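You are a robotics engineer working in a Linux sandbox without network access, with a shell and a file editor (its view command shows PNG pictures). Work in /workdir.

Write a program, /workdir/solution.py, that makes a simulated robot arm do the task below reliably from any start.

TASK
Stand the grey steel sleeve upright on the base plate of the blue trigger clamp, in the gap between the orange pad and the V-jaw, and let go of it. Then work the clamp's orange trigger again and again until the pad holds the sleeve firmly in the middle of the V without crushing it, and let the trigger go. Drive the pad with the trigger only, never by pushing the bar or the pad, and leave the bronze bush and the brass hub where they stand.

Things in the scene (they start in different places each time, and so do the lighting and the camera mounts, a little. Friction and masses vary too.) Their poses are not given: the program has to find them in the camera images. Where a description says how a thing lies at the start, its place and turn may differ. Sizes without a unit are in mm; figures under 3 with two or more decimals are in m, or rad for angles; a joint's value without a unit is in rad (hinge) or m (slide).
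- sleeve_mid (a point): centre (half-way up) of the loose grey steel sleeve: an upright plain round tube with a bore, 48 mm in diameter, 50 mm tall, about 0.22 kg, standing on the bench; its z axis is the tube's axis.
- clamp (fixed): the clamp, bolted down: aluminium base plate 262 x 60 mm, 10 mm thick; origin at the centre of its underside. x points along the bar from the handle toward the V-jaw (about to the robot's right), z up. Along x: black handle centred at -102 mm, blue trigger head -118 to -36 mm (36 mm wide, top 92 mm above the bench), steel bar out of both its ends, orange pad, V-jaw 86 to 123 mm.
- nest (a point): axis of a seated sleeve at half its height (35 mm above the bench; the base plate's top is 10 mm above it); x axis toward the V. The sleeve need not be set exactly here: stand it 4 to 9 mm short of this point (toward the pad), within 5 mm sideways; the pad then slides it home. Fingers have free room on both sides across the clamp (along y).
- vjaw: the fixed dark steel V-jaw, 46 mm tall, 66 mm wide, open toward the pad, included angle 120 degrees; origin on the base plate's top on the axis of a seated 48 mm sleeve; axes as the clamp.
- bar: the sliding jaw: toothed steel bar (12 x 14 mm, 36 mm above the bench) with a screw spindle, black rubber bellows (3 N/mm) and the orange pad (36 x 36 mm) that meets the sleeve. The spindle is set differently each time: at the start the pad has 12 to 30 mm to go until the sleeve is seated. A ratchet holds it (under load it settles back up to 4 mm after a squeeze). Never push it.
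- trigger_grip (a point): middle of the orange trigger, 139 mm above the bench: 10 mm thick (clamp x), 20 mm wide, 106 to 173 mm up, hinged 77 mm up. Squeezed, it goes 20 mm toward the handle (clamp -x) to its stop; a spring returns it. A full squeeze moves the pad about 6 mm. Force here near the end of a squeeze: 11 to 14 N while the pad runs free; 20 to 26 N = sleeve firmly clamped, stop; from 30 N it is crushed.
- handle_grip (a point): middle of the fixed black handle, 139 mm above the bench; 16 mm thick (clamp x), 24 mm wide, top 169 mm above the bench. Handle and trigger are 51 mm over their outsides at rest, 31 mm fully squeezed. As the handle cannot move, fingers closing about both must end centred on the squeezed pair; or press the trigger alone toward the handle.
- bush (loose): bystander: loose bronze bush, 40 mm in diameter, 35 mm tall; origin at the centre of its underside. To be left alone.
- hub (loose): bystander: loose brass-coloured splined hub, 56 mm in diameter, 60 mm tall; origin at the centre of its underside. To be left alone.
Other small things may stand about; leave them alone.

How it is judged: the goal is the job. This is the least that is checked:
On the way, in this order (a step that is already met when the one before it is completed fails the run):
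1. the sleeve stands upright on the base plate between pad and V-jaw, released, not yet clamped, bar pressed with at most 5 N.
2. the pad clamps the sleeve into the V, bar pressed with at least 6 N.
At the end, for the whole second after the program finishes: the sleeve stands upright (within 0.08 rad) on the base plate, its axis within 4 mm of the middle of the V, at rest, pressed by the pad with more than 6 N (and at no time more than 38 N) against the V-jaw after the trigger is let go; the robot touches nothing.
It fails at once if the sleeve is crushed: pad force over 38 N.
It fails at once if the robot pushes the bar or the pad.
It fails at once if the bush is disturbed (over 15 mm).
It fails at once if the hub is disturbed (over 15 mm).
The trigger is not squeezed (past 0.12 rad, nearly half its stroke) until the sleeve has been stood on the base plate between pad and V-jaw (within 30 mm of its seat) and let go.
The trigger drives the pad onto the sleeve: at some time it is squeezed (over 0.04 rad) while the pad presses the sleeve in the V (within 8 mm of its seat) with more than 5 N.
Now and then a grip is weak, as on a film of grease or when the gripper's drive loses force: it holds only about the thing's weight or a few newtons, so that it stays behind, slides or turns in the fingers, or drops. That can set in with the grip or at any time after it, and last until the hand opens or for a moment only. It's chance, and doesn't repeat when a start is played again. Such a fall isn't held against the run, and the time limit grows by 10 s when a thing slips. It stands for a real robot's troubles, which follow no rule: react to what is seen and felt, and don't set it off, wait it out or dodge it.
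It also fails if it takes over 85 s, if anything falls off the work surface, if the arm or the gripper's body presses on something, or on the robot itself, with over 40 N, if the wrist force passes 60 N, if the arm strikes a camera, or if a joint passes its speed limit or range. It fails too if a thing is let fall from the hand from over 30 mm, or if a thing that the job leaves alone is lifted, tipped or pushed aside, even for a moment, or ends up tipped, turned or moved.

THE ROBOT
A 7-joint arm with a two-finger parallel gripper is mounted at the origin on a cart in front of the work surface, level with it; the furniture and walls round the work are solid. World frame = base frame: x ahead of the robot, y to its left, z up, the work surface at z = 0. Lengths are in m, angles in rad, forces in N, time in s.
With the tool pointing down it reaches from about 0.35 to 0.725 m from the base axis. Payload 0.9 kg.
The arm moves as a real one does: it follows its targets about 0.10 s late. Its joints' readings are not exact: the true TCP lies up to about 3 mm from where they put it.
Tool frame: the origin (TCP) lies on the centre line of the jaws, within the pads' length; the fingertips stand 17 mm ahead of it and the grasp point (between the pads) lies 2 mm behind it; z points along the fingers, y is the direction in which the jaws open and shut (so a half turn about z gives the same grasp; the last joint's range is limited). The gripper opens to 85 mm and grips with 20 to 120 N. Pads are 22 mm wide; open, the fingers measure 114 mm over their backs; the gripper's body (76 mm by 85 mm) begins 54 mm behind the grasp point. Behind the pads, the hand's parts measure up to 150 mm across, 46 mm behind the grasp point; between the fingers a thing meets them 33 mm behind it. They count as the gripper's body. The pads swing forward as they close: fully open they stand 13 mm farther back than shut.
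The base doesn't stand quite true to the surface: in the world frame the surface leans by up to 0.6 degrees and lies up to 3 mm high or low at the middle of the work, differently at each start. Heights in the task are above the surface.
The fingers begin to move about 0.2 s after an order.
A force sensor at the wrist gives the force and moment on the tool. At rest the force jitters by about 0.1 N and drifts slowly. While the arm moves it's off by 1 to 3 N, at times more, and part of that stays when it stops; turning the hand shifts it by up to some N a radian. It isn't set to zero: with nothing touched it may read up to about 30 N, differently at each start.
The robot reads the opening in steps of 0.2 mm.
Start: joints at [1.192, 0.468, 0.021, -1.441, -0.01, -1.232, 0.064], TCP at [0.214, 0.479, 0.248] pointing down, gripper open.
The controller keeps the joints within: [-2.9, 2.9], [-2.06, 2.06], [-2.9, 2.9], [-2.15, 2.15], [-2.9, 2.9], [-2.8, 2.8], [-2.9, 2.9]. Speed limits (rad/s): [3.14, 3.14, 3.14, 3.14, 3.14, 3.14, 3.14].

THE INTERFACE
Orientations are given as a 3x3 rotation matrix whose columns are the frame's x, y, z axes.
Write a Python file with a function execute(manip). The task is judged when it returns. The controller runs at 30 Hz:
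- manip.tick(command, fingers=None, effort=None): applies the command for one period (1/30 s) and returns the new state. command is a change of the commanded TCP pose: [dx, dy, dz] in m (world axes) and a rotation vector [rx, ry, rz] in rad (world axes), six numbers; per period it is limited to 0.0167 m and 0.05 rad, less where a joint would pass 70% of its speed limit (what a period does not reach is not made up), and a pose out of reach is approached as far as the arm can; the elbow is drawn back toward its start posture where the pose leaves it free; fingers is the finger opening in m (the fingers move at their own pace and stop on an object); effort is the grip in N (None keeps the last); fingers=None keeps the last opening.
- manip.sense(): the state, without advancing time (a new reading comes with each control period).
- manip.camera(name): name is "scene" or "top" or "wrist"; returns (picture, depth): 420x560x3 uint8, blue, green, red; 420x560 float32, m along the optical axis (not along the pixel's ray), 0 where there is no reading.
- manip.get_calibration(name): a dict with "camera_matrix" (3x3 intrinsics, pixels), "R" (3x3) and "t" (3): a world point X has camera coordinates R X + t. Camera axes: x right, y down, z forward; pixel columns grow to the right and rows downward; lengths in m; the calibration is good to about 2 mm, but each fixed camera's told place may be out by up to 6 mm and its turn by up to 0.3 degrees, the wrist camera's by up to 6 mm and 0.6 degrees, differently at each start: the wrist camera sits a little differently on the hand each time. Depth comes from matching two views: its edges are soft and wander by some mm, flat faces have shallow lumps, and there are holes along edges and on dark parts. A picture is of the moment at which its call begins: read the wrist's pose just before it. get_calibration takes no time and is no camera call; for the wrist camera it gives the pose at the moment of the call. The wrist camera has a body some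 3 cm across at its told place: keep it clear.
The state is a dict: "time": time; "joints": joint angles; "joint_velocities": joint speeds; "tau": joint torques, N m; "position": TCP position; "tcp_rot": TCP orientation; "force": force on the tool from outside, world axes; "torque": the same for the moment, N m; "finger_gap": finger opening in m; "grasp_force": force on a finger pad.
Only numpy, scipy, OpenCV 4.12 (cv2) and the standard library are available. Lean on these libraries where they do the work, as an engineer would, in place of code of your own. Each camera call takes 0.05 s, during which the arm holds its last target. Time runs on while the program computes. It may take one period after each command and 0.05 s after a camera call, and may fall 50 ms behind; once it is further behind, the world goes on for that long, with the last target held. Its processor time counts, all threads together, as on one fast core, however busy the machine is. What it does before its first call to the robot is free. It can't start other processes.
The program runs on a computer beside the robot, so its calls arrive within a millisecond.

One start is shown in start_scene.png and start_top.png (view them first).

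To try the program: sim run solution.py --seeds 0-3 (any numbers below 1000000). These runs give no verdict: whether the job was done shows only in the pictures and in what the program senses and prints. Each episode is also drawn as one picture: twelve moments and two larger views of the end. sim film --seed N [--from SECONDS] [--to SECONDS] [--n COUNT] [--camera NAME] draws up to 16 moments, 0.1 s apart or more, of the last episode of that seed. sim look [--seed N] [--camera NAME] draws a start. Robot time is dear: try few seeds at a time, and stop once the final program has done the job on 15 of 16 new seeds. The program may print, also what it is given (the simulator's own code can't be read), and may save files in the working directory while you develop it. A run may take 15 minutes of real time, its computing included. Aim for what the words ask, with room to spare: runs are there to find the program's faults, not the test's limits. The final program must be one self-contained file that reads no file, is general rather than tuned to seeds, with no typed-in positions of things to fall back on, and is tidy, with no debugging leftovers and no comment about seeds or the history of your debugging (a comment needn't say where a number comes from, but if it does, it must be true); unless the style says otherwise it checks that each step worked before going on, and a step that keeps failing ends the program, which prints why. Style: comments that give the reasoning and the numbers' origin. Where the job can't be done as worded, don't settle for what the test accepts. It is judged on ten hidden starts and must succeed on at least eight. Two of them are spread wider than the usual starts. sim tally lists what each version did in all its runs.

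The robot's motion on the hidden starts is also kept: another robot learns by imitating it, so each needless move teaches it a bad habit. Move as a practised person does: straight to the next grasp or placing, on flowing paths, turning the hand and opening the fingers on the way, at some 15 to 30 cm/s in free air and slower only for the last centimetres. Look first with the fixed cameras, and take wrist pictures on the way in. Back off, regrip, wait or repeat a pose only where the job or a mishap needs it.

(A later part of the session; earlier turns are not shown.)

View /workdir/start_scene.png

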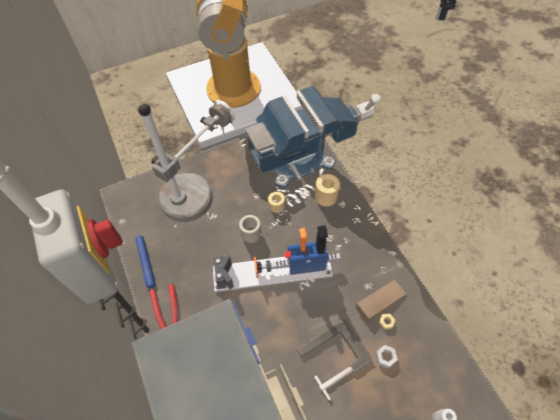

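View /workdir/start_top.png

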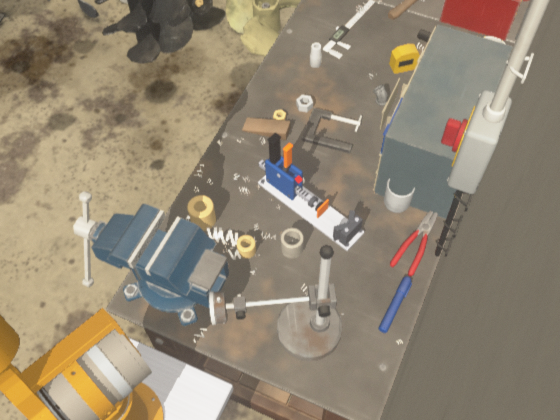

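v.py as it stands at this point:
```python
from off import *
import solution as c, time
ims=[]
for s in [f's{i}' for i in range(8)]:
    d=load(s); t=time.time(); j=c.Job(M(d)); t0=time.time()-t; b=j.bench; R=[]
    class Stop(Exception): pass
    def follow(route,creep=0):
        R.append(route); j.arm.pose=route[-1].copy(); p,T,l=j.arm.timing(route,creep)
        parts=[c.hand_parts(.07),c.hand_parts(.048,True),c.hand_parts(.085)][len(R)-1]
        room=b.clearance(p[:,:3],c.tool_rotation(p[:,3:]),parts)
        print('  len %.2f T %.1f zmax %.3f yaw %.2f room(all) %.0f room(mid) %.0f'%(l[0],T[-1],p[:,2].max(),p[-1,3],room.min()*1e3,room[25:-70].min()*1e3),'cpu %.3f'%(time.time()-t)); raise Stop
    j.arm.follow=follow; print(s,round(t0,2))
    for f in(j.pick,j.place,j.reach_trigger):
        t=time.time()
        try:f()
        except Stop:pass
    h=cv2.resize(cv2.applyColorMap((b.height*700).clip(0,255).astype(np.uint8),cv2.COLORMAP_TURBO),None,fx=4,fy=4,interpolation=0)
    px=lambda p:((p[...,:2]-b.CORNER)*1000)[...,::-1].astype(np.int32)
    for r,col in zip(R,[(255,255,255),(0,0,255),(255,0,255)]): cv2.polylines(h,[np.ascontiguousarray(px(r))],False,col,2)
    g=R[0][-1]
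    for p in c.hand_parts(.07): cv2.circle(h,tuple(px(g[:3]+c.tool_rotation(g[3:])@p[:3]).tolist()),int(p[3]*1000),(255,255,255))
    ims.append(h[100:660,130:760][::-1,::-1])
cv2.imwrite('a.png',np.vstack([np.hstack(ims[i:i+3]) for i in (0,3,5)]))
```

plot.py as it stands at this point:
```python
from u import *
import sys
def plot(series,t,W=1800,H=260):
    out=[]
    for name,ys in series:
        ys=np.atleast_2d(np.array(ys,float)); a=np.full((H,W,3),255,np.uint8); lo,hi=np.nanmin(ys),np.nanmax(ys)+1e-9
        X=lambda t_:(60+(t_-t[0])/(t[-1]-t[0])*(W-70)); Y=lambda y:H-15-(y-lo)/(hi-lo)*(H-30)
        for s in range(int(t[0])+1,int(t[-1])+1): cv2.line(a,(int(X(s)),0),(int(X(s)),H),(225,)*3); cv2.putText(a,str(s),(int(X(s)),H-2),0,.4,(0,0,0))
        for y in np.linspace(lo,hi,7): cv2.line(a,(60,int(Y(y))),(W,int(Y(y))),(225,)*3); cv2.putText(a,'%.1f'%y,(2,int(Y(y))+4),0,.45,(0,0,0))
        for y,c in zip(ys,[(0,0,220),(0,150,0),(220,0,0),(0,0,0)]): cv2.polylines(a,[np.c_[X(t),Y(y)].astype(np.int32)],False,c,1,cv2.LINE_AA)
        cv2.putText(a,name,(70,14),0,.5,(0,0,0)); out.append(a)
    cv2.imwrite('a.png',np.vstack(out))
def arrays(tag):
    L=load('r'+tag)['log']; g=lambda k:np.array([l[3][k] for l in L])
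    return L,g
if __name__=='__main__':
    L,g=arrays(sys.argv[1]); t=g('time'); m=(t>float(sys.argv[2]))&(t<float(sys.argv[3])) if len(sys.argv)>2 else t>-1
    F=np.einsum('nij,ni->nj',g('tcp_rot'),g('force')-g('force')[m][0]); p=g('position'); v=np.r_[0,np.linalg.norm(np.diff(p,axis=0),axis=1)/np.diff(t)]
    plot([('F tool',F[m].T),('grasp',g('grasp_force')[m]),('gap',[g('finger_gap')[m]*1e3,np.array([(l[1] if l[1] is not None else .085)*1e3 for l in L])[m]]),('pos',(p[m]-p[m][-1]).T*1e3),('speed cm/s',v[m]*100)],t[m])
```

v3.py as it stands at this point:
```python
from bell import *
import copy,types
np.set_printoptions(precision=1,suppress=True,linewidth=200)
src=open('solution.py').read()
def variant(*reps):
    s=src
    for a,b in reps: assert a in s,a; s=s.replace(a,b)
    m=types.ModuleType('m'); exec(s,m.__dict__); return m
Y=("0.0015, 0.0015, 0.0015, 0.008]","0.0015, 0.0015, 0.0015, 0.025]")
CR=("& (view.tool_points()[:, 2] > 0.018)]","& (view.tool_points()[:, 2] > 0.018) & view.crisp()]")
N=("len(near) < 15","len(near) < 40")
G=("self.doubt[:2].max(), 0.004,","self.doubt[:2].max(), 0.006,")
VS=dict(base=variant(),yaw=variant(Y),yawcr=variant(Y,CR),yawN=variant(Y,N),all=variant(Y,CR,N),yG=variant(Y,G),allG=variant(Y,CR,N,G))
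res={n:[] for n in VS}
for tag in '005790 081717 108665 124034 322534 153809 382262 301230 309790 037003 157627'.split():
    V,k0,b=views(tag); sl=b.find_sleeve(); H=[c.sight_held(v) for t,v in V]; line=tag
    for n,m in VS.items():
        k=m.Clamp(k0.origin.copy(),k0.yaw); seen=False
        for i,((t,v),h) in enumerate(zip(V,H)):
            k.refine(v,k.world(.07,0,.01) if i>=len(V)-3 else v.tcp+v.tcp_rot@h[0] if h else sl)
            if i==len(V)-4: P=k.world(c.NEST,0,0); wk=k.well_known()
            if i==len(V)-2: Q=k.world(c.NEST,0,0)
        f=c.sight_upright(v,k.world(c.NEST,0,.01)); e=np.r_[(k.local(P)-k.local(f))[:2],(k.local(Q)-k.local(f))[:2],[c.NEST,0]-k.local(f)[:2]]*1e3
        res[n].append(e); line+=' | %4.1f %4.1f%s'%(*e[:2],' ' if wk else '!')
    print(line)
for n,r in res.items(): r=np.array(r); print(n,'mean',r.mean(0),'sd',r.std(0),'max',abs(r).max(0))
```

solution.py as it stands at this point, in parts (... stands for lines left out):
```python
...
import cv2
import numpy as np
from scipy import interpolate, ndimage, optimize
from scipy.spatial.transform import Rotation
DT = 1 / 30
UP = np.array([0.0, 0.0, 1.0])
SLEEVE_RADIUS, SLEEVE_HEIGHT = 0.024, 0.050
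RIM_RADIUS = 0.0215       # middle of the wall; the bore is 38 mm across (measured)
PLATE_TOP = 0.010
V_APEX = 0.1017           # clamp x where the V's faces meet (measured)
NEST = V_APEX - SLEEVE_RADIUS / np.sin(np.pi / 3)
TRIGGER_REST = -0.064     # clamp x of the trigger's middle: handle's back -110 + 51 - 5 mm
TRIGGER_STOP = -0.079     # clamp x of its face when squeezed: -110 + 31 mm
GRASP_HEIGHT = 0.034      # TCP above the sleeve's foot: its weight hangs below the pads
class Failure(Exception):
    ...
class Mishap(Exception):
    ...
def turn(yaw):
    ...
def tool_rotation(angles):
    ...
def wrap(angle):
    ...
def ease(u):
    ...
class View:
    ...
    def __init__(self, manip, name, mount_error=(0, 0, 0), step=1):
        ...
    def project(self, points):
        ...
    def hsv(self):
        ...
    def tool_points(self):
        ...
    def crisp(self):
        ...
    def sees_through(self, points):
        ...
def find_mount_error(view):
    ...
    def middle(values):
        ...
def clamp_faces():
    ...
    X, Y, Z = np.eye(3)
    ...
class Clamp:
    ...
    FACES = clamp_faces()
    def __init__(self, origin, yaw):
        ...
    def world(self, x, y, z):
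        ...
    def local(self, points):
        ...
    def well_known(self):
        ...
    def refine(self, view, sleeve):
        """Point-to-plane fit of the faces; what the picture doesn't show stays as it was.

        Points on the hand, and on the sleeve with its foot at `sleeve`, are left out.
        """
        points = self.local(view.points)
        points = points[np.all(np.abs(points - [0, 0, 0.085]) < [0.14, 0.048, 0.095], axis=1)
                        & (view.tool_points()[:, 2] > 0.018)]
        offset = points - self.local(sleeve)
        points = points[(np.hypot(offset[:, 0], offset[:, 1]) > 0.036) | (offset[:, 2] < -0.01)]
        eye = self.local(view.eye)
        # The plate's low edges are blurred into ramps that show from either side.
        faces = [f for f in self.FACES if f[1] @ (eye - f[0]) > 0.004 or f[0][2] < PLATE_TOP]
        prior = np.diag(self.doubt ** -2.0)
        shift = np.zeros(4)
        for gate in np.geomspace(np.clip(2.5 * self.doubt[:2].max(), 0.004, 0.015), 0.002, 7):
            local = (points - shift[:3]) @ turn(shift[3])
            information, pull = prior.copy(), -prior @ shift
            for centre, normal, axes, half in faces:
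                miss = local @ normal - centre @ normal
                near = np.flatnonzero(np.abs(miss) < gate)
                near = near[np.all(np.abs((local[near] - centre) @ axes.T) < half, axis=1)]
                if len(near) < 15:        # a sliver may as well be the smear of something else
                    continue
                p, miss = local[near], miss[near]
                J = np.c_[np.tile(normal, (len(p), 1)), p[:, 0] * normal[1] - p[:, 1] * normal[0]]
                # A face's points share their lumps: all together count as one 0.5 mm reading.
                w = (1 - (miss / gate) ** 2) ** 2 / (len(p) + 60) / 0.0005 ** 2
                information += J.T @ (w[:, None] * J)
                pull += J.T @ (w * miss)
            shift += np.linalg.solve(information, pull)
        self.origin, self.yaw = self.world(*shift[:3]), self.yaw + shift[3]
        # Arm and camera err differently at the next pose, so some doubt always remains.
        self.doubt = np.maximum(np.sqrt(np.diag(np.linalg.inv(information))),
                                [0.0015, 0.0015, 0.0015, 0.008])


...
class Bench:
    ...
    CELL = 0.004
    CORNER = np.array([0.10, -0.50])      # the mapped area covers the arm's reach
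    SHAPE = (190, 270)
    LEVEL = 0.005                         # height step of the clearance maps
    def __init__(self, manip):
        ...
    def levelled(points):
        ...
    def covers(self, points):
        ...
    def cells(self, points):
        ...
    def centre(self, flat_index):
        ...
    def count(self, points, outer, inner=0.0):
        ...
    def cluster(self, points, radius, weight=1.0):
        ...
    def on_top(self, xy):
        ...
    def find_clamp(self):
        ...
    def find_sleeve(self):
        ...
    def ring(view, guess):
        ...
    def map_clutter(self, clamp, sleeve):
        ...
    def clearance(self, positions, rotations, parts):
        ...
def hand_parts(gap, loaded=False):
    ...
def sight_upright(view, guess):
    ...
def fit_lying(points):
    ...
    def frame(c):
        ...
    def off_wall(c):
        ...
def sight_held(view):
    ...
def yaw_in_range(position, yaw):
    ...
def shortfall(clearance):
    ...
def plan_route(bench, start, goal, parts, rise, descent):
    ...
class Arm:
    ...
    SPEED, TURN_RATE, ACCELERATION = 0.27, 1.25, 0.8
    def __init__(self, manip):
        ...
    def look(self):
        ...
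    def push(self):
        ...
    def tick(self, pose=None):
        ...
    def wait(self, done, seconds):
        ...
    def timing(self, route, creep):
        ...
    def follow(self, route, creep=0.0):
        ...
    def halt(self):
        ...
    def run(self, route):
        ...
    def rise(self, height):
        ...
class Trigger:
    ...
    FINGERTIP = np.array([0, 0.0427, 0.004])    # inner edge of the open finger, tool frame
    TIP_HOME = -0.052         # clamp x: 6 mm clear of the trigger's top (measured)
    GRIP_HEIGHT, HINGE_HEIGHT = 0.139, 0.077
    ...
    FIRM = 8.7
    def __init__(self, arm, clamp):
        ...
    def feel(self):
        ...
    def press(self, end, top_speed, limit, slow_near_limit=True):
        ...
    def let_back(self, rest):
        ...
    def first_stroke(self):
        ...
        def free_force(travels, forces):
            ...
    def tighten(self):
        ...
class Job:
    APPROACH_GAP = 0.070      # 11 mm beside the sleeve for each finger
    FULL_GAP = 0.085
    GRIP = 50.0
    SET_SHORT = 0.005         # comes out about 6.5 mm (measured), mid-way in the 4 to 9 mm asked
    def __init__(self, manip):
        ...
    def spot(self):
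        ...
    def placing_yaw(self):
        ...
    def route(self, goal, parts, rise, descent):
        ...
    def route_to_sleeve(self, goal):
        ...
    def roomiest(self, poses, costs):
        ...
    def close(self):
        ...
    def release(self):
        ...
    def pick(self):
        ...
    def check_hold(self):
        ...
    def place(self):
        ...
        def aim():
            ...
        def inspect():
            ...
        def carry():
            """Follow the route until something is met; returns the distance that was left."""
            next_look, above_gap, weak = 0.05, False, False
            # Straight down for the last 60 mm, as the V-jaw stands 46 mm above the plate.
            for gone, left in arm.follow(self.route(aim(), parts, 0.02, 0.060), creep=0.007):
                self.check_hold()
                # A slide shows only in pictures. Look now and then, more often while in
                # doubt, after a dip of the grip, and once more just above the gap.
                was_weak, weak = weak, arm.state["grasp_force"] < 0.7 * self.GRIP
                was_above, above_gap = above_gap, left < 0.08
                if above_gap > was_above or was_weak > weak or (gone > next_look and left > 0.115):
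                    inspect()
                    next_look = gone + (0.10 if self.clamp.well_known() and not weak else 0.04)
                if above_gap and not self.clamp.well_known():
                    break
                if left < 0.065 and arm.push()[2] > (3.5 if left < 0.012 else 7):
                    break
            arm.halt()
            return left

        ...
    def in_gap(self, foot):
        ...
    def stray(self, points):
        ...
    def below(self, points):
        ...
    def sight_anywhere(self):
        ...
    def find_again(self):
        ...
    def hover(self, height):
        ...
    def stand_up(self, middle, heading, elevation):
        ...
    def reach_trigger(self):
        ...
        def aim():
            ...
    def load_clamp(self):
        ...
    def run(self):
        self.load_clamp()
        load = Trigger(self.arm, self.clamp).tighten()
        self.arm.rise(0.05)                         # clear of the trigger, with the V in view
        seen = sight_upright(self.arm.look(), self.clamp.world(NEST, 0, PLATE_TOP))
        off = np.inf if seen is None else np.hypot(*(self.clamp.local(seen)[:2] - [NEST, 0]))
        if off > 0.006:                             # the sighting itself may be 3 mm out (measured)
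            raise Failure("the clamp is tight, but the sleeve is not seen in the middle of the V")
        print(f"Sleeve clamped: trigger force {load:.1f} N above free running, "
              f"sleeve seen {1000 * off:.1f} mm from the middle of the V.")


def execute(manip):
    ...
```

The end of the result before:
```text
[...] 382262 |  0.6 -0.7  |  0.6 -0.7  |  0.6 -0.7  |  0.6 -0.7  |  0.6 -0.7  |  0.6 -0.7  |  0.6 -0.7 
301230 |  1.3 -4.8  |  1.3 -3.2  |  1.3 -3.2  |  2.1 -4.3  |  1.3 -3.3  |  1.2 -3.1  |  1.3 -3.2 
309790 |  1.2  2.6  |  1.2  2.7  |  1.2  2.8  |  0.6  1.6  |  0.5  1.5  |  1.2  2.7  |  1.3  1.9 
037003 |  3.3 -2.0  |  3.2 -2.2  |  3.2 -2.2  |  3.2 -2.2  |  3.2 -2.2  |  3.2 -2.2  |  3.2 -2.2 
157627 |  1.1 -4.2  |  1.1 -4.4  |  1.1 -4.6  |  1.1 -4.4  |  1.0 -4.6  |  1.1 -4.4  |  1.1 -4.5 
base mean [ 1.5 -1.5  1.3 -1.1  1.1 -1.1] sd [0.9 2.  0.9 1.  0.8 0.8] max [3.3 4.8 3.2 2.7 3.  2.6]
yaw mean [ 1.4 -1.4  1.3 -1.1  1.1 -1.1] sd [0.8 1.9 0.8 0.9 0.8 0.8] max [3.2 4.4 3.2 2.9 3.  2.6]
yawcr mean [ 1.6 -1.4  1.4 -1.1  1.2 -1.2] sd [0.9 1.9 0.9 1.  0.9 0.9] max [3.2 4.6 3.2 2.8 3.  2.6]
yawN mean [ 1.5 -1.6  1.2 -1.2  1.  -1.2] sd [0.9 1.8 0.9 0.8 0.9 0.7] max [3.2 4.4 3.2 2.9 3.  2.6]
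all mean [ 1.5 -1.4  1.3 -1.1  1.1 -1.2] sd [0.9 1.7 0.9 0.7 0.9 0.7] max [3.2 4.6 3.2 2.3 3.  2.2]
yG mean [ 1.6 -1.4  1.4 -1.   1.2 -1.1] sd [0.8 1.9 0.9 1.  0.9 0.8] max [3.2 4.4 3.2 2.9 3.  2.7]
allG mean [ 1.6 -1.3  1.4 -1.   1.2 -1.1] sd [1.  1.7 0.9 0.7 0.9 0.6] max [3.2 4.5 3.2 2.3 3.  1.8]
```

```bash
cd /workdir; python3 - <<'E'
s=open('solution.py').read()
def rep(a,b):
    global s
    assert s.count(a)==1,a
    s=s.replace(a,b)
rep("0.0015, 0.0015, 0.0015, 0.008]","0.0015, 0.0015, 0.0015, 0.025]")
rep("& (view.tool_points()[:, 2] > 0.018)]","& (view.tool_points()[:, 2] > 0.018) & view.crisp()]")
rep("len(near) < 15:","len(near) < 40:")
rep('''                    next_look = gone + (0.10 if self.clamp.well_known() and not weak else 0.04)
''','''                    in_doubt = weak or (left < 0.25 and not self.clamp.well_known())
                    next_look = gone + (0.04 if in_doubt else 0.10)
''')
rep('''        seen = sight_upright(self.arm.look(), self.clamp.world(NEST, 0, PLATE_TOP))
''','''        view, nest = self.arm.look(), self.clamp.world(NEST, 0, PLATE_TOP)
        self.clamp.refine(view, nest)
        seen = sight_upright(view, nest)
''')
rep("if off > 0.006:                             # the sighting itself may be 3 mm out (measured)","if off > 0.005:                             # a seated sleeve shows up to 3 mm out (measured)")
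open('solution.py','w').write(s)
E
sed -n '445,1000p' solution.py; awk 'length>104' solution.py; wc -l solution.py; python3 v.py | grep -c len
```

```text
    It leaves straight up for `rise` and arrives straight down for `descent`; the hand
    turns in between. Arches of several heights and sideways bows are compared.
    """
    a, b = start[:3] + rise * UP, goal[:3] + descent * UP
    side = np.cross(UP, b - a)
    side /= np.linalg.norm(side) + 1e-9
    lifts = np.array([0.0, 0.02, 0.045, 0.08, 0.13, 0.19, 0.26])
    lift_a, lift_b, bow = (grid.reshape(-1, 1) for grid in np.meshgrid(
        lifts + (0.02 if rise else 0), lifts + 0.025, [0, -0.04, 0.04, -0.08, 0.08]))
    over_a, over_b = a + lift_a * UP, b + lift_b * UP
    controls = np.stack(np.broadcast_arrays(
        a, over_a, 0.7 * over_a + 0.3 * over_b + bow * side,
        0.3 * over_a + 0.7 * over_b + bow * side, over_b, b))
    spline = interpolate.BSpline(np.r_[0, 0, 0, np.linspace(0, 1, 4), 1, 1, 1], controls, 3)
    u = np.linspace(0, 1, 121)
    arches = spline(u)
    angles = start[3:] + np.outer(ease(u / 0.92), goal[3:] - start[3:])
    steps = np.linalg.norm(np.diff(arches[::4], axis=0), axis=2)
    room = bench.clearance(arches[2::4], tool_rotation(angles[2::4, None]), parts)
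    best = np.argmin(np.sum(steps * (1 + 30 * shortfall(room)), axis=0))
    return np.vstack([start, np.c_[arches[:, best], angles], goal])


class Arm:
    """Keeps the commanded pose and plays routes at a person's pace."""

    SPEED, TURN_RATE, ACCELERATION = 0.27, 1.25, 0.8

    def __init__(self, manip):
        self.manip = manip
        self.state = manip.sense()
        self.rotation = self.state["tcp_rot"]
        angles = Rotation.from_matrix(self.rotation * [1, -1, -1]).as_euler("ZYX")
        self.pose = self.goal = np.r_[self.state["position"], angles]
        self.opening = self.effort = None
        self.usual_force = self.state["force"]
        self.mount_error = find_mount_error(View(manip, "wrist"))

    def look(self):
        return View(self.manip, "wrist", self.mount_error, step=2)

    def push(self):
        """Force on the tool beyond the sensor's wandering zero."""
        return self.state["force"] - self.usual_force

    def tick(self, pose=None):
        """One period toward a pose, or holding still.

        Steps stay under the controller's limits, since it doesn't make up what it cuts off.
        """
        pose = self.pose if pose is None else pose
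        move = pose[:3] - self.pose[:3]
        spin = Rotation.from_matrix(tool_rotation(pose[3:]) @ self.rotation.T).as_rotvec()
        move *= min(1, 0.015 / (np.linalg.norm(move) + 1e-12))
        spin *= min(1, 0.048 / (np.linalg.norm(spin) + 1e-12))
        self.pose = np.r_[self.pose[:3] + move, pose[3:]]
        self.rotation = Rotation.from_rotvec(spin).as_matrix() @ self.rotation
        self.usual_force = self.usual_force + np.clip(0.2 * self.push(), -0.4, 0.4)
        self.state = self.manip.tick(np.r_[move, spin], self.opening, self.effort)
        return self.state

    def wait(self, done, seconds):
        """Hold still until done(state); False if the time runs out first."""
        return any(done(self.tick()) for _ in range(round(seconds / DT)))

    def timing(self, route, creep):
        """The route in 1 mm steps: poses, times, and distances still to go."""
        # A turn on the spot counts as 20 mm a radian, so that it too has some length.
        steps = np.linalg.norm(np.diff(route, axis=0) * np.repeat([1, 0.02], 3), axis=1)
        along = np.r_[0, np.cumsum(steps + 1e-9)]
        s, ds = np.linspace(0, along[-1], int(along[-1] / 0.001) + 3, retstep=True)
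        path = interpolate.make_interp_spline(along, route, k=1)(s)
        slope = ndimage.gaussian_filter1d(np.gradient(path, ds, axis=0), 4, axis=0, mode="nearest")
        bend = np.linalg.norm(np.gradient(slope[:, :3], ds, axis=0), axis=1)
        left = s[-1] - s
        speed = np.minimum.reduce([
            np.full_like(s, self.SPEED),
            self.TURN_RATE / (np.linalg.norm(slope[:, 3:], axis=1) + 1e-9),
            np.sqrt(1.2 / (bend + 1e-9)),                                   # 1.2 m/s2 sideways
            np.sqrt(0.015 ** 2 + 2 * 0.3 * np.maximum(left - creep, 0))])   # braking at 0.3 m/s2
        speed[0] = 0.01
        gain = 2 * self.ACCELERATION * s
        squared = np.minimum.accumulate(speed ** 2 - gain) + gain
        speed = np.sqrt(np.minimum.accumulate((squared + gain)[::-1])[::-1] - gain)
        return path, np.r_[0, np.cumsum(2 * ds / (speed[1:] + speed[:-1]))], left

    def follow(self, route, creep=0.0):
        """Play a route, yielding the distances gone and still to go after each period.

        The caller may move self.goal as better sightings come in: the path bends to it.
        The last `creep` of the way is taken at 15 mm/s, to meet something gently.
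        """
        path, times, lefts = self.timing(route, creep)
        self.goal = route[-1].copy()
        wanted, shift = np.zeros(6), np.zeros(6)
        t, left, clock = 0.0, lefts[0], self.manip.sense()["time"]
        while t < times[-1] or np.linalg.norm(self.pose[:3] - self.goal[:3]) > 0.0003:
            wanted += 0.3 * (self.goal - route[-1] - wanted)
            shift += 0.3 * (wanted - shift)
            # Close to the goal, a large correction is made before going further in.
            pending = np.linalg.norm((self.goal - route[-1] - shift)[:3])
            pace = np.clip(1.6 - pending / 0.005, 0.1, 1) if left < 0.08 else 1
            # Part of the time a picture took is made up, which evens out the hitch.
            t += pace * DT + 0.3 * min(self.manip.sense()["time"] - clock, 0.06)
            clock = self.tick(np.array([np.interp(t, times, c) for c in path.T]) + shift)["time"]
            left = np.interp(t, times, lefts)
            yield lefts[0] - left, left
            if np.linalg.norm(self.push()) > 30:    # a contact that the caller didn't expect
                self.halt()
                raise Failure("the hand ran into something")

    def halt(self):
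        """Take the target back to where the hand is, so that it stops pressing."""
        self.tick(np.r_[self.state["position"], self.pose[3:]])

    def run(self, route):
        for _ in self.follow(route):
            pass

    def rise(self, height):
        self.run(np.array([self.pose, self.pose + np.r_[height * UP, 0, 0, 0]]))


# ---------------------------------------------------------------- the trigger

class Trigger:
    """Works the trigger with one finger of the open hand, from the hand's present pose.

    That finger's pad carries the whole load and reads it without the wrist sensor's
    errors, whereas a second finger on the handle would share it.
    """

    FINGERTIP = np.array([0, 0.0427, 0.004])    # inner edge of the open finger, tool frame
    TIP_HOME = -0.052         # clamp x: 6 mm clear of the trigger's top (measured)
    GRIP_HEIGHT, HINGE_HEIGHT = 0.139, 0.077
    # The stopping force is counted from the free-running force of the first stroke, because
    # both depend on how the finger pushes: one that doesn't drag reads about 9 N where the
    # task gives 11 to 14 N. Each newton on the sleeve adds 0.36 N (measured by the bellows),
    # so 8.7 N more is 24 N on it: 14 N short of crushing, and 12 N stay after the worst
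    # settling (4 mm at 3 N/mm). On top of 11 to 14 N it is the 20 to 23 N asked.
    FIRM = 8.7

    def __init__(self, arm, clamp):
        self.arm, self.clamp = arm, clamp
        self.home, self.inward = arm.pose.copy(), -turn(clamp.yaw)[:, 0]
        self.zero = arm.state["force"]
        self.command, self.sideways = 0.0, np.zeros(3)      # the target's offset from home

    def feel(self):
        """One period; returns the hand's true travel and the force at the trigger's middle."""
        offset = self.command * self.inward + self.sideways
        state = self.arm.tick(self.home + np.r_[offset, 0, 0, 0])
        if np.linalg.norm(state["force"] - self.zero) > 40:
            self.arm.run(np.array([self.arm.pose, self.home]))
            raise Failure("something other than the trigger resists the finger")
        tip = self.clamp.local(state["position"] + state["tcp_rot"] @ self.FINGERTIP)
        lever = (tip[2] - self.HINGE_HEIGHT) / (self.GRIP_HEIGHT - self.HINGE_HEIGHT)
        # grasp_force is the mean of the two pads (measured), and one of them is idle.
        return (state["position"] - self.home[:3]) @ self.inward, 2 * state["grasp_force"] * lever

    def press(self, end, top_speed, limit, slow_near_limit=True):
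        """Press to a travel or to limit(travels, forces), and return those two records.

        The arm yields about 0.4 mm a newton (measured), so its true travel is watched.
        """
        speed, travels, forces = 0.0, [], []
        while self.command < end + 0.018:
            travel, force = self.feel()
            travels.append(travel)
            forces.append(force)
            to_spare = limit(np.array(travels), np.array(forces)) - np.mean(forces[-3:])
            if travel > end or to_spare < 0:
                break
            # The arm is 0.1 s late, so both ends are neared ever more slowly.
            near = min(6 * (end - travel), 0.006 * to_spare if slow_near_limit else np.inf)
            speed = min(speed + 0.6 * DT, np.clip(near, 0.010, top_speed))
            self.command += speed * DT
            # The rubber tip sticks, and dragging it would falsify the force: give way sideways.
            load = self.arm.state["force"] - self.zero
            if force > 0.5:
                self.sideways += 0.0012 * DT * (load - (load @ self.inward) * self.inward)
        return np.array(travels), np.array(forces)

    def let_back(self, rest):
        """Return until the trigger is free, so that the pawl takes a fresh bite."""
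        command, sideways = self.command, self.sideways
        for u in np.arange(1, 22) / 13:
            self.command = command + (rest - command) * ease(u)
            self.sideways = sideways * (1 - ease(u))
            travel, force = self.feel()
            if u >= 1 and travel < rest + 0.003:
                break
        if force < 0.5:
            self.zero = self.arm.state["force"]

    def first_stroke(self):
        """Learn (where to return to, where a stroke ends, the free-running force).

        The pad has 12 mm or more to go, so this stroke meets only spring and friction
        until the trigger's stop.
        """
        stop = self.TIP_HOME - TRIGGER_STOP

        def free_force(travels, forces):
            late = forces[(travels > stop - 0.011) & (travels < stop - 0.002)]
            return late.mean() if len(late) > 2 else 14.0

        travels, forces = self.press(stop + 0.005, 0.03, lambda *record: free_force(*record) + 3,
                                     slow_near_limit=False)
        free = free_force(travels, forces)
        if not 7 < free < 16 or travels[-1] < stop - 0.005:
            self.let_back(0)
            raise Failure(f"the first stroke did not feel like the trigger ({free:.0f} N)")
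        return max(travels[np.argmax(forces > 1)] - 0.004, 0), travels[-1] - 0.0015, free

    def tighten(self):
        """Squeeze until the sleeve is firmly held and let go; returns the force above free running."""
        rest, end, free = self.first_stroke()
        load = 0.0
        for _ in range(10):       # 30 mm of gap and 8 mm of bellows take about seven strokes
            self.let_back(rest)
            # A bar already under load is met hard, so such a stroke is slow from its start.
            top_speed = np.clip(0.006 * (self.FIRM - load), 0.02, 0.05)
            travels, forces = self.press(end, top_speed, lambda *_: free + self.FIRM)
            load = forces[-3:].mean() - free
            # The bellows stiffen gradually; a jump at the very end is only the trigger's stop.
            if travels[-1] > end - 0.002:
                load = min(load, forces[np.argmax(travels > end - 0.003):][:3].mean() - free + 2)
            if load > self.FIRM - 0.7:              # too close to be worth another stroke
                self.let_back(0)
                return load
        self.let_back(0)
        raise Failure("the pad does not tighten on the sleeve")


# ---------------------------------------------------------------- the job

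class Job:
    APPROACH_GAP = 0.070      # 11 mm beside the sleeve for each finger
    FULL_GAP = 0.085
    GRIP = 50.0
    SET_SHORT = 0.005         # comes out about 6.5 mm (measured), mid-way in the 4 to 9 mm asked

    def __init__(self, manip):
        self.manip = manip
        self.arm = Arm(manip)
        self.bench = Bench(manip)
        self.clamp = self.bench.find_clamp()
        self.sleeve = self.bench.find_sleeve()      # its foot, as last known
        self.bench.map_clutter(self.clamp, self.sleeve)

    def spot(self):
        return self.clamp.world(NEST - self.SET_SHORT, 0, PLATE_TOP)

    def placing_yaw(self):
        """Jaws across the clamp; the camera toward the handle unless the last joint forbids."""
        yaw = wrap(self.clamp.yaw + np.pi)
        return yaw if yaw_in_range(self.spot(), yaw) else wrap(self.clamp.yaw)

    def route(self, goal, parts, rise, descent):
        return plan_route(self.bench, self.arm.pose, goal, parts, rise, descent)

    def route_to_sleeve(self, goal):
        """The map leaves the sleeve out, so keep 50 mm above the grasp until right over it."""
        rise = max(goal[2] + 0.05 - self.arm.pose[2], 0)
        return self.route(goal, hand_parts(self.APPROACH_GAP), rise, 0.05)

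    def roomiest(self, poses, costs):
        """Index of the cheapest pose, once the room on the way down to it is counted."""
        column = poses[:, :3] + np.arange(0, 0.10, 0.01)[:, None, None] * UP
        room = self.bench.clearance(column, tool_rotation(poses[:, 3:]), hand_parts(self.APPROACH_GAP))
        costs = costs + shortfall(room.min(axis=0))
        return np.argmin(np.where(yaw_in_range(poses.T, poses[:, 3]), costs, np.inf))

    # ------------------------------------------------------------ the sleeve

    def close(self):
        """Close on the sleeve, and check that the fingers stopped at its width."""
        self.arm.opening, self.arm.effort = 0.040, self.GRIP
        self.arm.wait(lambda s: s["grasp_force"] > 0.5 * self.GRIP or s["finger_gap"] < 0.042, 0.8)
        if abs(self.arm.state["finger_gap"] - 2 * SLEEVE_RADIUS) > 0.004:
            raise Mishap("the fingers did not close on the sleeve")

    def release(self):
        self.arm.opening = self.APPROACH_GAP
        if not self.arm.wait(lambda s: s["finger_gap"] > 0.053, 2.0):
            raise Failure("the fingers do not open")

    def pick(self):
        arm = self.arm
        # The sleeve is round: take it at the yaw that has room and needs the least turning.
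        yaws = self.placing_yaw() + np.arange(-36, 37) * np.pi / 18
        poses = np.array([np.r_[self.sleeve + GRASP_HEIGHT * UP, yaw, 0, 0] for yaw in yaws])
        turning = 0.08 * np.abs(yaws - arm.pose[3]) + 0.12 * np.abs(yaws - self.placing_yaw())
        goal = poses[self.roomiest(poses, turning)]
        arm.opening = self.APPROACH_GAP
        if np.linalg.norm(arm.pose[:2] - goal[:2]) < 0.01 and abs(arm.pose[3] - goal[3]) < 0.5:
            route, looks = np.array([arm.pose, goal]), []       # just found, right below
        else:
            route = self.route_to_sleeve(goal)
            # One picture where the view's centre passes closest to the clamp's head, and one
            # of the sleeve from 0.11 m, with a spare in case a finger hides it.
            steps = np.linalg.norm(np.diff(route[:, :3], axis=0), axis=1)
            centres = route[:-1, :3] + tool_rotation(route[:-1, 3:]) @ [0.03, 0, 0]
            passing = np.argmin(np.linalg.norm(self.clamp.local(centres)[:, :2] - [-0.04, 0], axis=1))
            looks = [left for left in [steps[passing:].sum()] if left > 0.15] + [0.11, 0.08]
        for _, left in arm.follow(route):
            if looks and left < looks[0]:
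                distance = looks.pop(0)
                view = arm.look()
                self.clamp.refine(view, self.sleeve)
                seen = sight_upright(view, self.sleeve)
                if seen is not None:
                    self.sleeve = seen
                    arm.goal[:3] = seen + GRASP_HEIGHT * UP
                    looks = looks if distance > 0.15 else []
                elif not looks:
                    raise Mishap("the wrist camera does not show the sleeve")
            if left < 0.003:
                arm.opening, arm.effort = 0.040, self.GRIP      # they start 0.2 s later
        self.close()

    def check_hold(self):
        if self.arm.state["finger_gap"] < 0.045:    # on the sleeve it reads 47 mm (measured)
            self.sleeve = np.r_[self.arm.state["position"][:2], self.sleeve[2]]
            raise Mishap("the sleeve slipped out of the fingers")

    def place(self):
        """Carry the sleeve to the gap and let go of it on the plate."""
        arm, yaw = self.arm, self.placing_yaw()
        parts = hand_parts(2 * SLEEVE_RADIUS, loaded=True)
        foot, lean = GRASP_HEIGHT * UP, 0.0         # in the tool frame, until a picture tells

        def aim():
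            """Sleeve upright and 4 mm too deep: it is the touch of the plate that ends the move."""
            angles = [yaw, lean if abs(lean) > 0.04 else 0, 0]
            return np.r_[self.spot() - 0.004 * UP - tool_rotation(angles) @ foot, angles]

        def inspect():
            nonlocal foot, lean
            view = arm.look()
            foot, lean = sight_held(view) or (foot, lean)
            self.clamp.refine(view, view.tcp + view.tcp_rot @ foot)
            arm.goal = aim()

        def carry():
            """Follow the route until something is met; returns the distance that was left."""
            next_look, above_gap, weak = 0.05, False, False
            # Straight down for the last 60 mm, as the V-jaw stands 46 mm above the plate.
            for gone, left in arm.follow(self.route(aim(), parts, 0.02, 0.060), creep=0.007):
                self.check_hold()
                # A slide shows only in pictures. Look now and then, more often while in
                # doubt, after a dip of the grip, and once more just above the gap.
                was_weak, weak = weak, arm.state["grasp_force"] < 0.7 * self.GRIP
                was_above, above_gap = above_gap, left < 0.08
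                if above_gap > was_above or was_weak > weak or (gone > next_look and left > 0.115):
                    inspect()
                    in_doubt = weak or (left < 0.25 and not self.clamp.well_known())
                    next_look = gone + (0.04 if in_doubt else 0.10)
                if above_gap and not self.clamp.well_known():
                    break
                if left < 0.065 and arm.push()[2] > (3.5 if left < 0.012 else 7):
                    break
            arm.halt()
            return left

        for _ in range(3):
            left = carry()
            if not self.clamp.well_known():         # from the side, the sleeve doesn't hide the V
                arm.run(self.route(np.r_[self.clamp.world(0.04, -0.06, 0.15), yaw, 0, 0], parts, 0, 0))
            if left > 0.007:                        # stopped early: it slid down, or is on an edge
                inspect()
            self.sleeve = arm.state["position"] + arm.state["tcp_rot"] @ foot
            if self.sleeve[2] - self.spot()[2] < 0.005:
                return self.release()
        raise Failure("the sleeve does not go into the gap")

    def in_gap(self, foot):
        """Whether a sleeve stands on the plate where the pad will slide it into the V."""
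        x, y, z = self.clamp.local(foot)
        return -0.016 < x - NEST < 0.003 and abs(y) < 0.006 and abs(z - PLATE_TOP) < 0.006

    # ------------------------------------------------------------ after a mishap

    def stray(self, points):
        """Points of the biggest thing that the first map doesn't have, or None."""
        known = ndimage.maximum_filter(self.bench.height, 3)[self.bench.cells(points)]
        z = points[:, 2] - self.clamp.origin[2]
        new = points[self.bench.covers(points) & (z > 0.025) & (z < 0.080) & (known < 0.025)]
        new = self.bench.cluster(new, 0.040)
        cells = np.unique(np.c_[self.bench.cells(new)], axis=0)
        return new if len(cells) > 30 else None     # a quarter of the sleeve's footprint

    def below(self, points):
        """The place on the bench or the base plate under the middle of some points."""
        place = np.r_[np.percentile(points[:, :2], [5, 95], axis=0).mean(axis=0), self.clamp.origin[2]]
        x, y, _ = self.clamp.local(place)
        return place + PLATE_TOP * UP * (abs(x) < 0.131 and abs(y) < 0.030)

    def sight_anywhere(self):
        """From the wrist: (foot,) of the upright sleeve, fit_lying's answer, or None."""
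        view = self.arm.look()
        stray = self.stray(view.points[view.crisp() & (view.tool_points()[:, 2] > 0.015)])
        for guess in [self.sleeve, self.spot()] + ([] if stray is None else [self.below(stray)]):
            foot = sight_upright(view, guess)
            if foot is not None:
                return (foot,)
        if stray is None:
            return None
        self.sleeve = self.below(stray)
        # From low down the fingers hide too much to tell how it lies.
        return fit_lying(stray[::len(stray) // 400 + 1]) if self.arm.pose[2] > 0.13 else None

    def find_again(self):
        """Leave the lost sleeve standing, with self.sleeve at its foot."""
        arm = self.arm
        arm.opening = self.APPROACH_GAP
        arm.wait(lambda s: s["finger_gap"] > 0.068, 0.8)
        last, misses = None, 0
        for _ in range(30):
            seen = self.sight_anywhere()
            if seen is None:
                misses += 1
                if misses > 3:
                    break
                if misses > 1:                      # it has gone further: ask the fixed cameras
                    survey = Bench(self.manip)
                    stray = self.stray(survey.points[survey.solid] + self.clamp.origin[2] * UP)
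                    self.sleeve = self.sleeve if stray is None else self.below(stray)
                self.hover(0.18 + 0.03 * misses)
            elif last is None or np.linalg.norm(seen[0] - last[0]) > 0.002:
                arm.wait(lambda s: False, 0.1)      # it may still be rocking or rolling
            elif len(seen) == 1:
                self.sleeve = seen[0]
                return
            else:
                self.stand_up(*seen)
                seen, misses = None, 0
            last = seen
        raise Failure("the sleeve cannot be found standing or lying at rest")

    def hover(self, height):
        """Rise clear of the sleeve and look straight down on where it was last known."""
        over = np.r_[self.sleeve[:2], height, self.arm.pose[3], 0, 0]
        rise = max(0.09 - self.arm.pose[2], 0)
        self.arm.run(self.route(over, hand_parts(self.APPROACH_GAP), rise, -0.025))

    def stand_up(self, middle, heading, elevation):
        """Take the lying sleeve with the hand leaning along it, and lean the other way.

        It is let go 0.35 rad from upright, well within the 0.76 rad (atan 24/25) from
        which it rights itself; that spares the hand some of the lean.
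        """
        arm, short = self.arm, 0.35
        options = [(heading + k * np.pi, pitch, pitch + elevation * (-1) ** k
                    - np.sign(pitch) * (np.pi / 2 - short))
                   for k in range(-3, 2) for pitch in (-0.6, -0.4, 0.4, 0.6)]
        # 5 mm short of the middle, so that its corner stays off the parts between the fingers.
        poses = np.array([np.r_[middle - tool_rotation([yaw, pitch, 0]) @ (0.005 * UP), yaw, pitch, 0]
                          for yaw, pitch, _ in options])
        end_pitches = np.array(options)[:, 2]
        best = self.roomiest(poses, 0.05 * np.abs(poses[:, 3] - arm.pose[3]) + np.abs(end_pitches))
        grasp, pitch = poses[best], end_pitches[best]
        arm.run(self.route_to_sleeve(grasp))
        self.close()
        # Put it down nearby, within easy reach, where the bench has 55 mm of room all round.
        xy = self.bench.centre(np.flatnonzero(self.bench.room[0] > 0.055))
        xy = xy[(np.abs(np.linalg.norm(xy, axis=1) - 0.53) < 0.10) & self.bench.on_top(xy)]
        if not len(xy):
            raise Failure("there is no room to stand the sleeve up")
        xy = xy[np.argsort(np.linalg.norm(xy - middle[:2], axis=1))[:600:20]]
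        height = SLEEVE_HEIGHT / 2 * np.cos(short) + SLEEVE_RADIUS * np.sin(short)
        poses = np.array([np.r_[place, self.clamp.origin[2] + height - 0.002, grasp[3] + yaw, pitch, 0]
                          for place in xy for yaw in np.linspace(-1.5, 1.5, 7)])
        down = poses[self.roomiest(poses, np.linalg.norm(poses[:, :4] - grasp[:4], axis=1) * 0.3)]
        route = self.route(down, hand_parts(2 * SLEEVE_RADIUS, loaded=True), 0.02, 0.03)
        for _, left in arm.follow(route, creep=0.012):
            self.check_hold()
            if left < 0.02 and arm.push()[2] > 3.5:
                break
        arm.halt()
        self.release()
        self.sleeve = np.r_[down[:2], self.clamp.origin[2]]
        self.hover(0.14)

    # ------------------------------------------------------------ the trigger

    def reach_trigger(self):
        """Bring the open hand astride handle and trigger, checking the sleeve on the way."""
        arm = self.arm

        def aim():
            # The trigger leans out 0.08 rad at rest (measured). Rolled further than that, the
            # finger touches with its tip only, at the 139 mm for which the forces are given.
            angles = [wrap(self.clamp.yaw + np.pi / 2), 0, 0.13]
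            tip = self.clamp.world(Trigger.TIP_HOME, 0, Trigger.GRIP_HEIGHT)
            return np.r_[tip - tool_rotation(angles) @ Trigger.FINGERTIP, angles]

        looks, standing = [0.17, 0.075], False
        for gone, left in arm.follow(self.route(aim(), hand_parts(self.FULL_GAP), 0.035, 0.045)):
            if gone > 0.05:
                arm.opening = self.FULL_GAP
            if looks and left < looks[0]:
                looks.pop(0)
                view = arm.look()
                self.clamp.refine(view, self.sleeve)
                arm.goal = aim()
                seen = sight_upright(view, self.sleeve)
                standing = standing or (seen is not None and self.in_gap(seen))
                if not (looks or standing):
                    raise Mishap("the sleeve does not stand in the gap")

    # ------------------------------------------------------------ all of it

    def load_clamp(self):
        """Get the sleeve standing in the gap and the hand to the trigger."""
        for attempt in range(5):
            try:
                if attempt:
                    self.find_again()
                if not self.in_gap(self.sleeve):
                    self.pick()
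                    self.place()
                return self.reach_trigger()
            except Mishap as mishap:
                print(f"At {self.arm.state['time']:.1f} s {mishap}.")
        raise Failure("the sleeve could not be stood in the clamp in five tries")

    def run(self):
        self.load_clamp()
        load = Trigger(self.arm, self.clamp).tighten()
        self.arm.rise(0.05)                         # clear of the trigger, with the V in view
        view, nest = self.arm.look(), self.clamp.world(NEST, 0, PLATE_TOP)
        self.clamp.refine(view, nest)
        seen = sight_upright(view, nest)
        off = np.inf if seen is None else np.hypot(*(self.clamp.local(seen)[:2] - [NEST, 0]))
        if off > 0.005:                             # a seated sleeve shows up to 3 mm out (measured)
            raise Failure("the clamp is tight, but the sleeve is not seen in the middle of the V")
        print(f"Sleeve clamped: trigger force {load:.1f} N above free running, "
              f"sleeve seen {1000 * off:.1f} mm from the middle of the V.")


def execute(manip):
    try:
        Job(manip).run()
    except Failure as failure:
        print(f"Stopped: {failure}.")
991 solution.py
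24
```

```bash
cd /workdir; cat > v4.py <<'E'
from plot import *
import glob
np.set_printoptions(precision=2,suppress=True,linewidth=200)
A=[]
for f in sorted(glob.glob('data/r*.pkl')):
    tag=f[6:12]; L,g=arrays(tag); q=g('joints'); p=g('position'); r=np.hypot(*p.T[:2]); i=abs(q[:,3]).argmax(); j=abs(q[:,3]).argmin()
    print(tag,abs(q).max(0),'q4max at r,z',r[i].round(2),p[i,2].round(2),'q4min',q[j,3].round(2),r[j].round(2),p[j,2].round(2),'rmin',r.min().round(2))
    m=g('tcp_rot')[:,2,2]<-.999; A.append(np.c_[r,p[:,2],np.cos(q[:,3])][m])
A=np.vstack(A); X=lambda r,z:np.c_[r*r+z*z,z,r*0+1]
c=np.linalg.lstsq(X(A[:,0],A[:,1]),A[:,2],rcond=None)[0]; print(c,abs(X(A[:,0],A[:,1])@c-A[:,2]).max())
for z in(.034,.12,.2,.25,.3): print(z,[ (r,float(np.arccos(np.clip(X(np.array([r]),np.array([z]))@c,-1,1))[0].round(2))) for r in(.28,.31,.35,.38,.68,.70,.725,.75)])
E
python3 v4.py
```

```text
005790 [1.19 0.84 0.24 1.82 0.29 1.26 2.62] q4max at r,z 0.41 0.22 q4min -1.23 0.58 0.22 rmin 0.41
034759 [1.19 0.93 0.15 1.75 0.22 1.33 1.67] q4max at r,z 0.47 0.16 q4min -1.05 0.63 0.2 rmin 0.47
037003 [1.19 0.78 0.27 1.95 0.29 1.23 2.  ] q4max at r,z 0.36 0.22 q4min -1.37 0.55 0.2 rmin 0.36
054938 [1.19 0.84 0.05 1.79 0.05 1.23 1.6 ] q4max at r,z 0.49 0.04 q4min -1.33 0.6 0.13 rmin 0.48
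081717 [1.19 0.96 0.16 1.74 0.21 1.35 1.79] q4max at r,z 0.47 0.17 q4min -1.03 0.63 0.21 rmin 0.46
108665 [1.19 0.72 0.25 1.9  0.28 1.23 1.21] q4max at r,z 0.45 0.04 q4min -1.32 0.58 0.2 rmin 0.44
109965 [1.19 0.76 0.29 1.78 0.19 1.23 1.38] q4max at r,z 0.44 0.18 q4min -1.22 0.59 0.2 rmin 0.44
124034 [1.19 0.99 0.28 1.73 0.23 1.39 1.92] q4max at r,z 0.46 0.19 q4min -1.03 0.68 0.12 rmin 0.46
130176 [1.19 1.43 0.47 1.82 0.21 2.37 1.27] q4max at r,z 0.56 0.04 q4min -0.51 0.51 0.04 rmin 0.46
143139 [1.19 0.86 0.3  2.   0.22 1.28 2.69] q4max at r,z 0.34 0.21 q4min -1.02 0.65 0.17 rmin 0.34
153809 [1.19 0.76 0.37 1.89 0.27 1.24 1.82] q4max at r,z 0.44 0.04 q4min -1.44 0.52 0.25 rmin 0.42
157627 [1.19 0.78 0.36 1.97 0.3  1.24 1.55] q4max at r,z 0.35 0.21 q4min -1.44 0.52 0.25 rmin 0.35
301230 [1.19 0.77 0.28 1.72 0.29 1.23 1.97] q4max at r,z 0.49 0.15 q4min -1.34 0.59 0.16 rmin 0.48
309790 [1.19 0.93 0.17 1.78 0.23 1.35 1.57] q4max at r,z 0.44 0.19 q4min -0.95 0.66 0.2 rmin 0.44
322534 [1.19 0.82 0.29 1.92 0.29 1.23 2.32] q4max at r,z 0.38 0.2 q4min -1.44 0.52 0.25 rmin 0.38
382262 [1.19 0.81 0.17 1.71 0.23 1.25 1.25] q4max at r,z 0.51 0.04 q4min -1.09 0.64 0.2 rmin 0.49
[ 3.09  0.22 -0.96] 0.08823332202380268
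0.034 [(0.28, 2.35), (0.31, 2.28), (0.35, 2.18), (0.38, 2.1), (0.68, 1.07), (0.7, 0.97), (0.725, 0.83), (0.75, 0.66)]
0.12 [(0.28, 2.27), (0.31, 2.2), (0.35, 2.11), (0.38, 2.03), (0.68, 1.0), (0.7, 0.89), (0.725, 0.74), (0.75, 0.55)]
0.2 [(0.28, 2.15), (0.31, 2.09), (0.35, 2.0), (0.38, 1.92), (0.68, 0.88), (0.7, 0.76), (0.725, 0.59), (0.75, 0.33)]
0.25 [(0.28, 2.06), (0.31, 2.0), (0.35, 1.91), (0.38, 1.84), (0.68, 0.77), (0.7, 0.64), (0.725, 0.42), (0.75, 0.0)]
0.3 [(0.28, 1.95), (0.31, 1.89), (0.35, 1.81), (0.38, 1.74), (0.68, 0.62), (0.7, 0.45), (0.725, 0.0), (0.75, 0.0)]
```

```bash
cd /workdir; python3 - <<'E'
s=open('solution.py').read()
def rep(a,b):
    global s
    assert s.count(a)==1,a
    s=s.replace(a,b)
def between(a,b,new):
    global s
    i=s.index(a); j=s.index(b,i); s=s[:i]+new+s[j:]
rep('''    best = np.argmin(np.sum(steps''','''    radius = np.linalg.norm(arches[2::4, :, :2], axis=2)
    room = np.minimum(room, 0.020 + np.minimum(radius - 0.35, 0.725 - radius))      # the arm's reach
    best = np.argmin(np.sum(steps''')
between("        def free_force(","        return max(travels[np.argmax",'''        def free_force(travels, forces, end):
            late = forces[(travels > end - 0.011) & (travels < end - 0.002)]
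            return late.mean() if len(late) else np.nan

        def limit(travels, forces):
            """Near the stop a rise of 3 N marks it; before that, only a jam ends the stroke."""
            return free_force(travels, forces, travels[-1]) + 3 if travels[-1] > stop - 0.004 else 18

        travels, forces = self.press(stop + 0.005, 0.03, limit, slow_near_limit=False)
        free = free_force(travels, forces, travels[-1])
        if not (5 < free < 16 and travels[-1] > stop - 0.006):
            self.let_back(0)
            raise Failure(f"the first stroke did not feel like the trigger ({free:.0f} N)")
''')
rep('''        self.arm.wait(lambda s: s["grasp_force"] > 0.5 * self.GRIP or s["finger_gap"] < 0.042, 0.8)
''','''        self.arm.wait(lambda s: s["finger_gap"] < (0.049 if s["grasp_force"] > 1 else 0.042), 0.8)
''')
rep("looks = [left for left in [steps[passing:].sum()] if left > 0.15] + [0.11, 0.08]","passing = steps[passing:].sum()\n            looks = [passing, 0.11, 0.08] if passing > 0.15 else [0.11, 0.08]")
rep("            passing = np.argmin(np.linalg.norm(self.clamp.local(centres)[:, :2] - [-0.04, 0], axis=1))\n            passing = steps[passing:].sum()",
    "            to_head = np.linalg.norm(self.clamp.local(centres)[:, :2] - [-0.04, 0], axis=1)\n            passing = steps[to_head.argmin():].sum()")
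rep("if above_gap > was_above or was_weak > weak or (gone > next_look and left > 0.115):","due = gone > next_look and left > 0.115\n                if due or (was_weak and not weak) or (above_gap and not was_above):")
rep("On top of 11 to 14 N it is the 20 to 23 N asked.","Added to 11 to 14 N it makes about 20 to 23 N, as asked.")
rep("# The rubber tip sticks","# The fingertip sticks")
rep('''    SPEED, TURN_RATE, ACCELERATION = 0.27, 1.25, 0.8
''','''    # The controller allows 0.5 m/s and 1.5 rad/s; some is kept back to make up for pictures.
    SPEED, TURN_RATE, ACCELERATION = 0.27, 1.25, 0.8
''')
rep("    GRIP = 50.0\n","    GRIP = 50.0               # some 20 times the sleeve's weight\n")
open('solution.py','w').write(s)
E
cat solution.py wrapdev.py > dev.py
(cat solution.py; echo 'Job.placing_yaw = lambda s: wrap(s.clamp.yaw)'; cat wrapdev.py) > flip.py
cat solution.py wrapdev.py | sed "s/INJECT=None/INJECT=(0.95,0.2)/" > i3.py
sim run flip.py --seeds 8; sim run i3.py --seeds 5
```

```text
seed 8: ran (21.8 s, 0.17 s of it while the program computed)
  peaks (forces smoothed over 0.04 s; joint_speed as a share of its limit): {'wrist_N': 17.1, 'joint_speed': 0.34}
  printed:
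      refine [-0.1 -3.4 -2.2] [8.  1.7]
      sight_upright None
      refine [ 0.   0.  -0.4] [8.  1.7]
      sight_upright [ 0.428 -0.299 -0.002] [-3.191  0.456 -1.542]
      sight_held [-0.543  0.    33.78 ] 0.001
      refine [0. 0. 0.] [8.  1.7]
      sight_held [-0.547  0.    33.811] 0.002
      refine [0. 0. 0.] [8.  1.7]
      sight_held [-0.362  0.    33.87 ] 0.006
      refine [0. 0. 0.] [8.  1.7]
      sight_held [-0.502  0.    33.802] 0.003
      refine [0. 0. 0.] [8.  1.7]
      sight_held [-0.467  0.    33.832] 0.005
      refine [0.  0.  0.2] [8.  1.7]
      sight_held [-0.382  0.    37.054] 0.008
      refine [-0.6  0.4 -0.1] [1.6 1.5]
      sight_held [-0.686  0.    36.845] -0.0
      refine [0. 0. 0.] [1.6 1.5]
      sight_held [-0.342  0.    37.135] 0.007
      refine [0.  0.  0.1] [1.6 1.5]
      refine [-1.6  0.3  0.2] [1.5 1.5]
      sight_upright rel nest [-3.677  0.821 10.08 ]
      refine [-0.9  0.6  0.1] [1.5 1.5]
      sight_upright rel nest [-3.982  0.916 10.055]
      press 28.6 [ 8.1  9.7  7.8 13.1 13.4]
      press 27.9 [9.6 8.6 9.  7.2 6.2]
      press 27.6 [8.4 9.1 8.7 7.4 7.9]
      press 27.2 [13.7 13.6 13.4 14.3 13.2]
      press 22.8 [17.  16.7 17.1 17.2 17.3]
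      refine [0.1 0.4 0. ] [1.5 1.5]
      sight_upright rel nest [-0.821  1.752 10.175]
    Sleeve clamped: trigger force 8.7 N above free running, sleeve seen 1.9 mm from the middle of the V.
    tag 005790
seed 8 drawn, picture: /workdir/pics/film_29_8.png
1 run
seed 5: ran (13.16 s, 0.19 s of it while the program computed)
  peaks (forces smoothed over 0.04 s; joint_speed as a share of its limit): {'wrist_N': 41.82, 'joint_speed': 0.31}
  printed:
      refine [-0.  -0.1  0. ] [8.  3.3]
      sight_upright [ 0.488 -0.046 -0.003] [ 1.812  6.952 -2.527]
      sight_held [-1.533  0.    35.01 ] 0.02
      refine [ 0.   0.9 -2.6] [8.  1.6]
      sight_held [-1.783  0.    34.965] 0.013
      refine [-4.8  0.3  0.3] [1.5 1.5]
      sight_held [-1.88   0.    34.841] 0.011
      refine [ 0.   0.  -0.3] [1.5 1.5]
    At 5.3 s the sleeve slipped out of the fingers.
      sight_upright rel nest [5.323 1.352 4.619]
      sight_upright rel nest [4.762 1.142 4.98 ]
      refine [-1.8  1.3  0. ] [1.5 1.5]
      sight_upright rel nest [6.27  1.17  5.471]
      sight_held [48.851  0.    36.407] 0.576
      refine [0.8 0.3 0. ] [1.5 1.5]
      sight_held [51.28   0.    36.043] 0.618
      refine [-0.1 -0.1 -0.4] [1.5 1.5]
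      sight_held [59.744  0.    32.411] 0.746
      refine [ 0.   0.  -0.2] [1.5 1.5]
      sight_held [58.914  0.    32.554] 0.721
      refine [ 0.6  0.1 -0.3] [1.5 1.5]
      sight_held [61.857  0.    30.326] 0.765
      refine [0.  0.  0.2] [1.5 1.5]
      sight_held [68.736  0.    27.825] 0.863
      refine [ 0.1 -0.2  0. ] [1.5 1.5]
      sight_held [74.21   0.    25.681] 0.944
      refine [ 0.2 -0.  -0.3] [1.5 1.5]
      sight_held [72.293  0.    25.715] 0.916
      refine [0.  0.  0.2] [1.5 1.5]
    Stopped: the sleeve does not go into the gap.
    tag 054938
seed 5 drawn, picture: /workdir/pics/film_30_5.png
1 run
```

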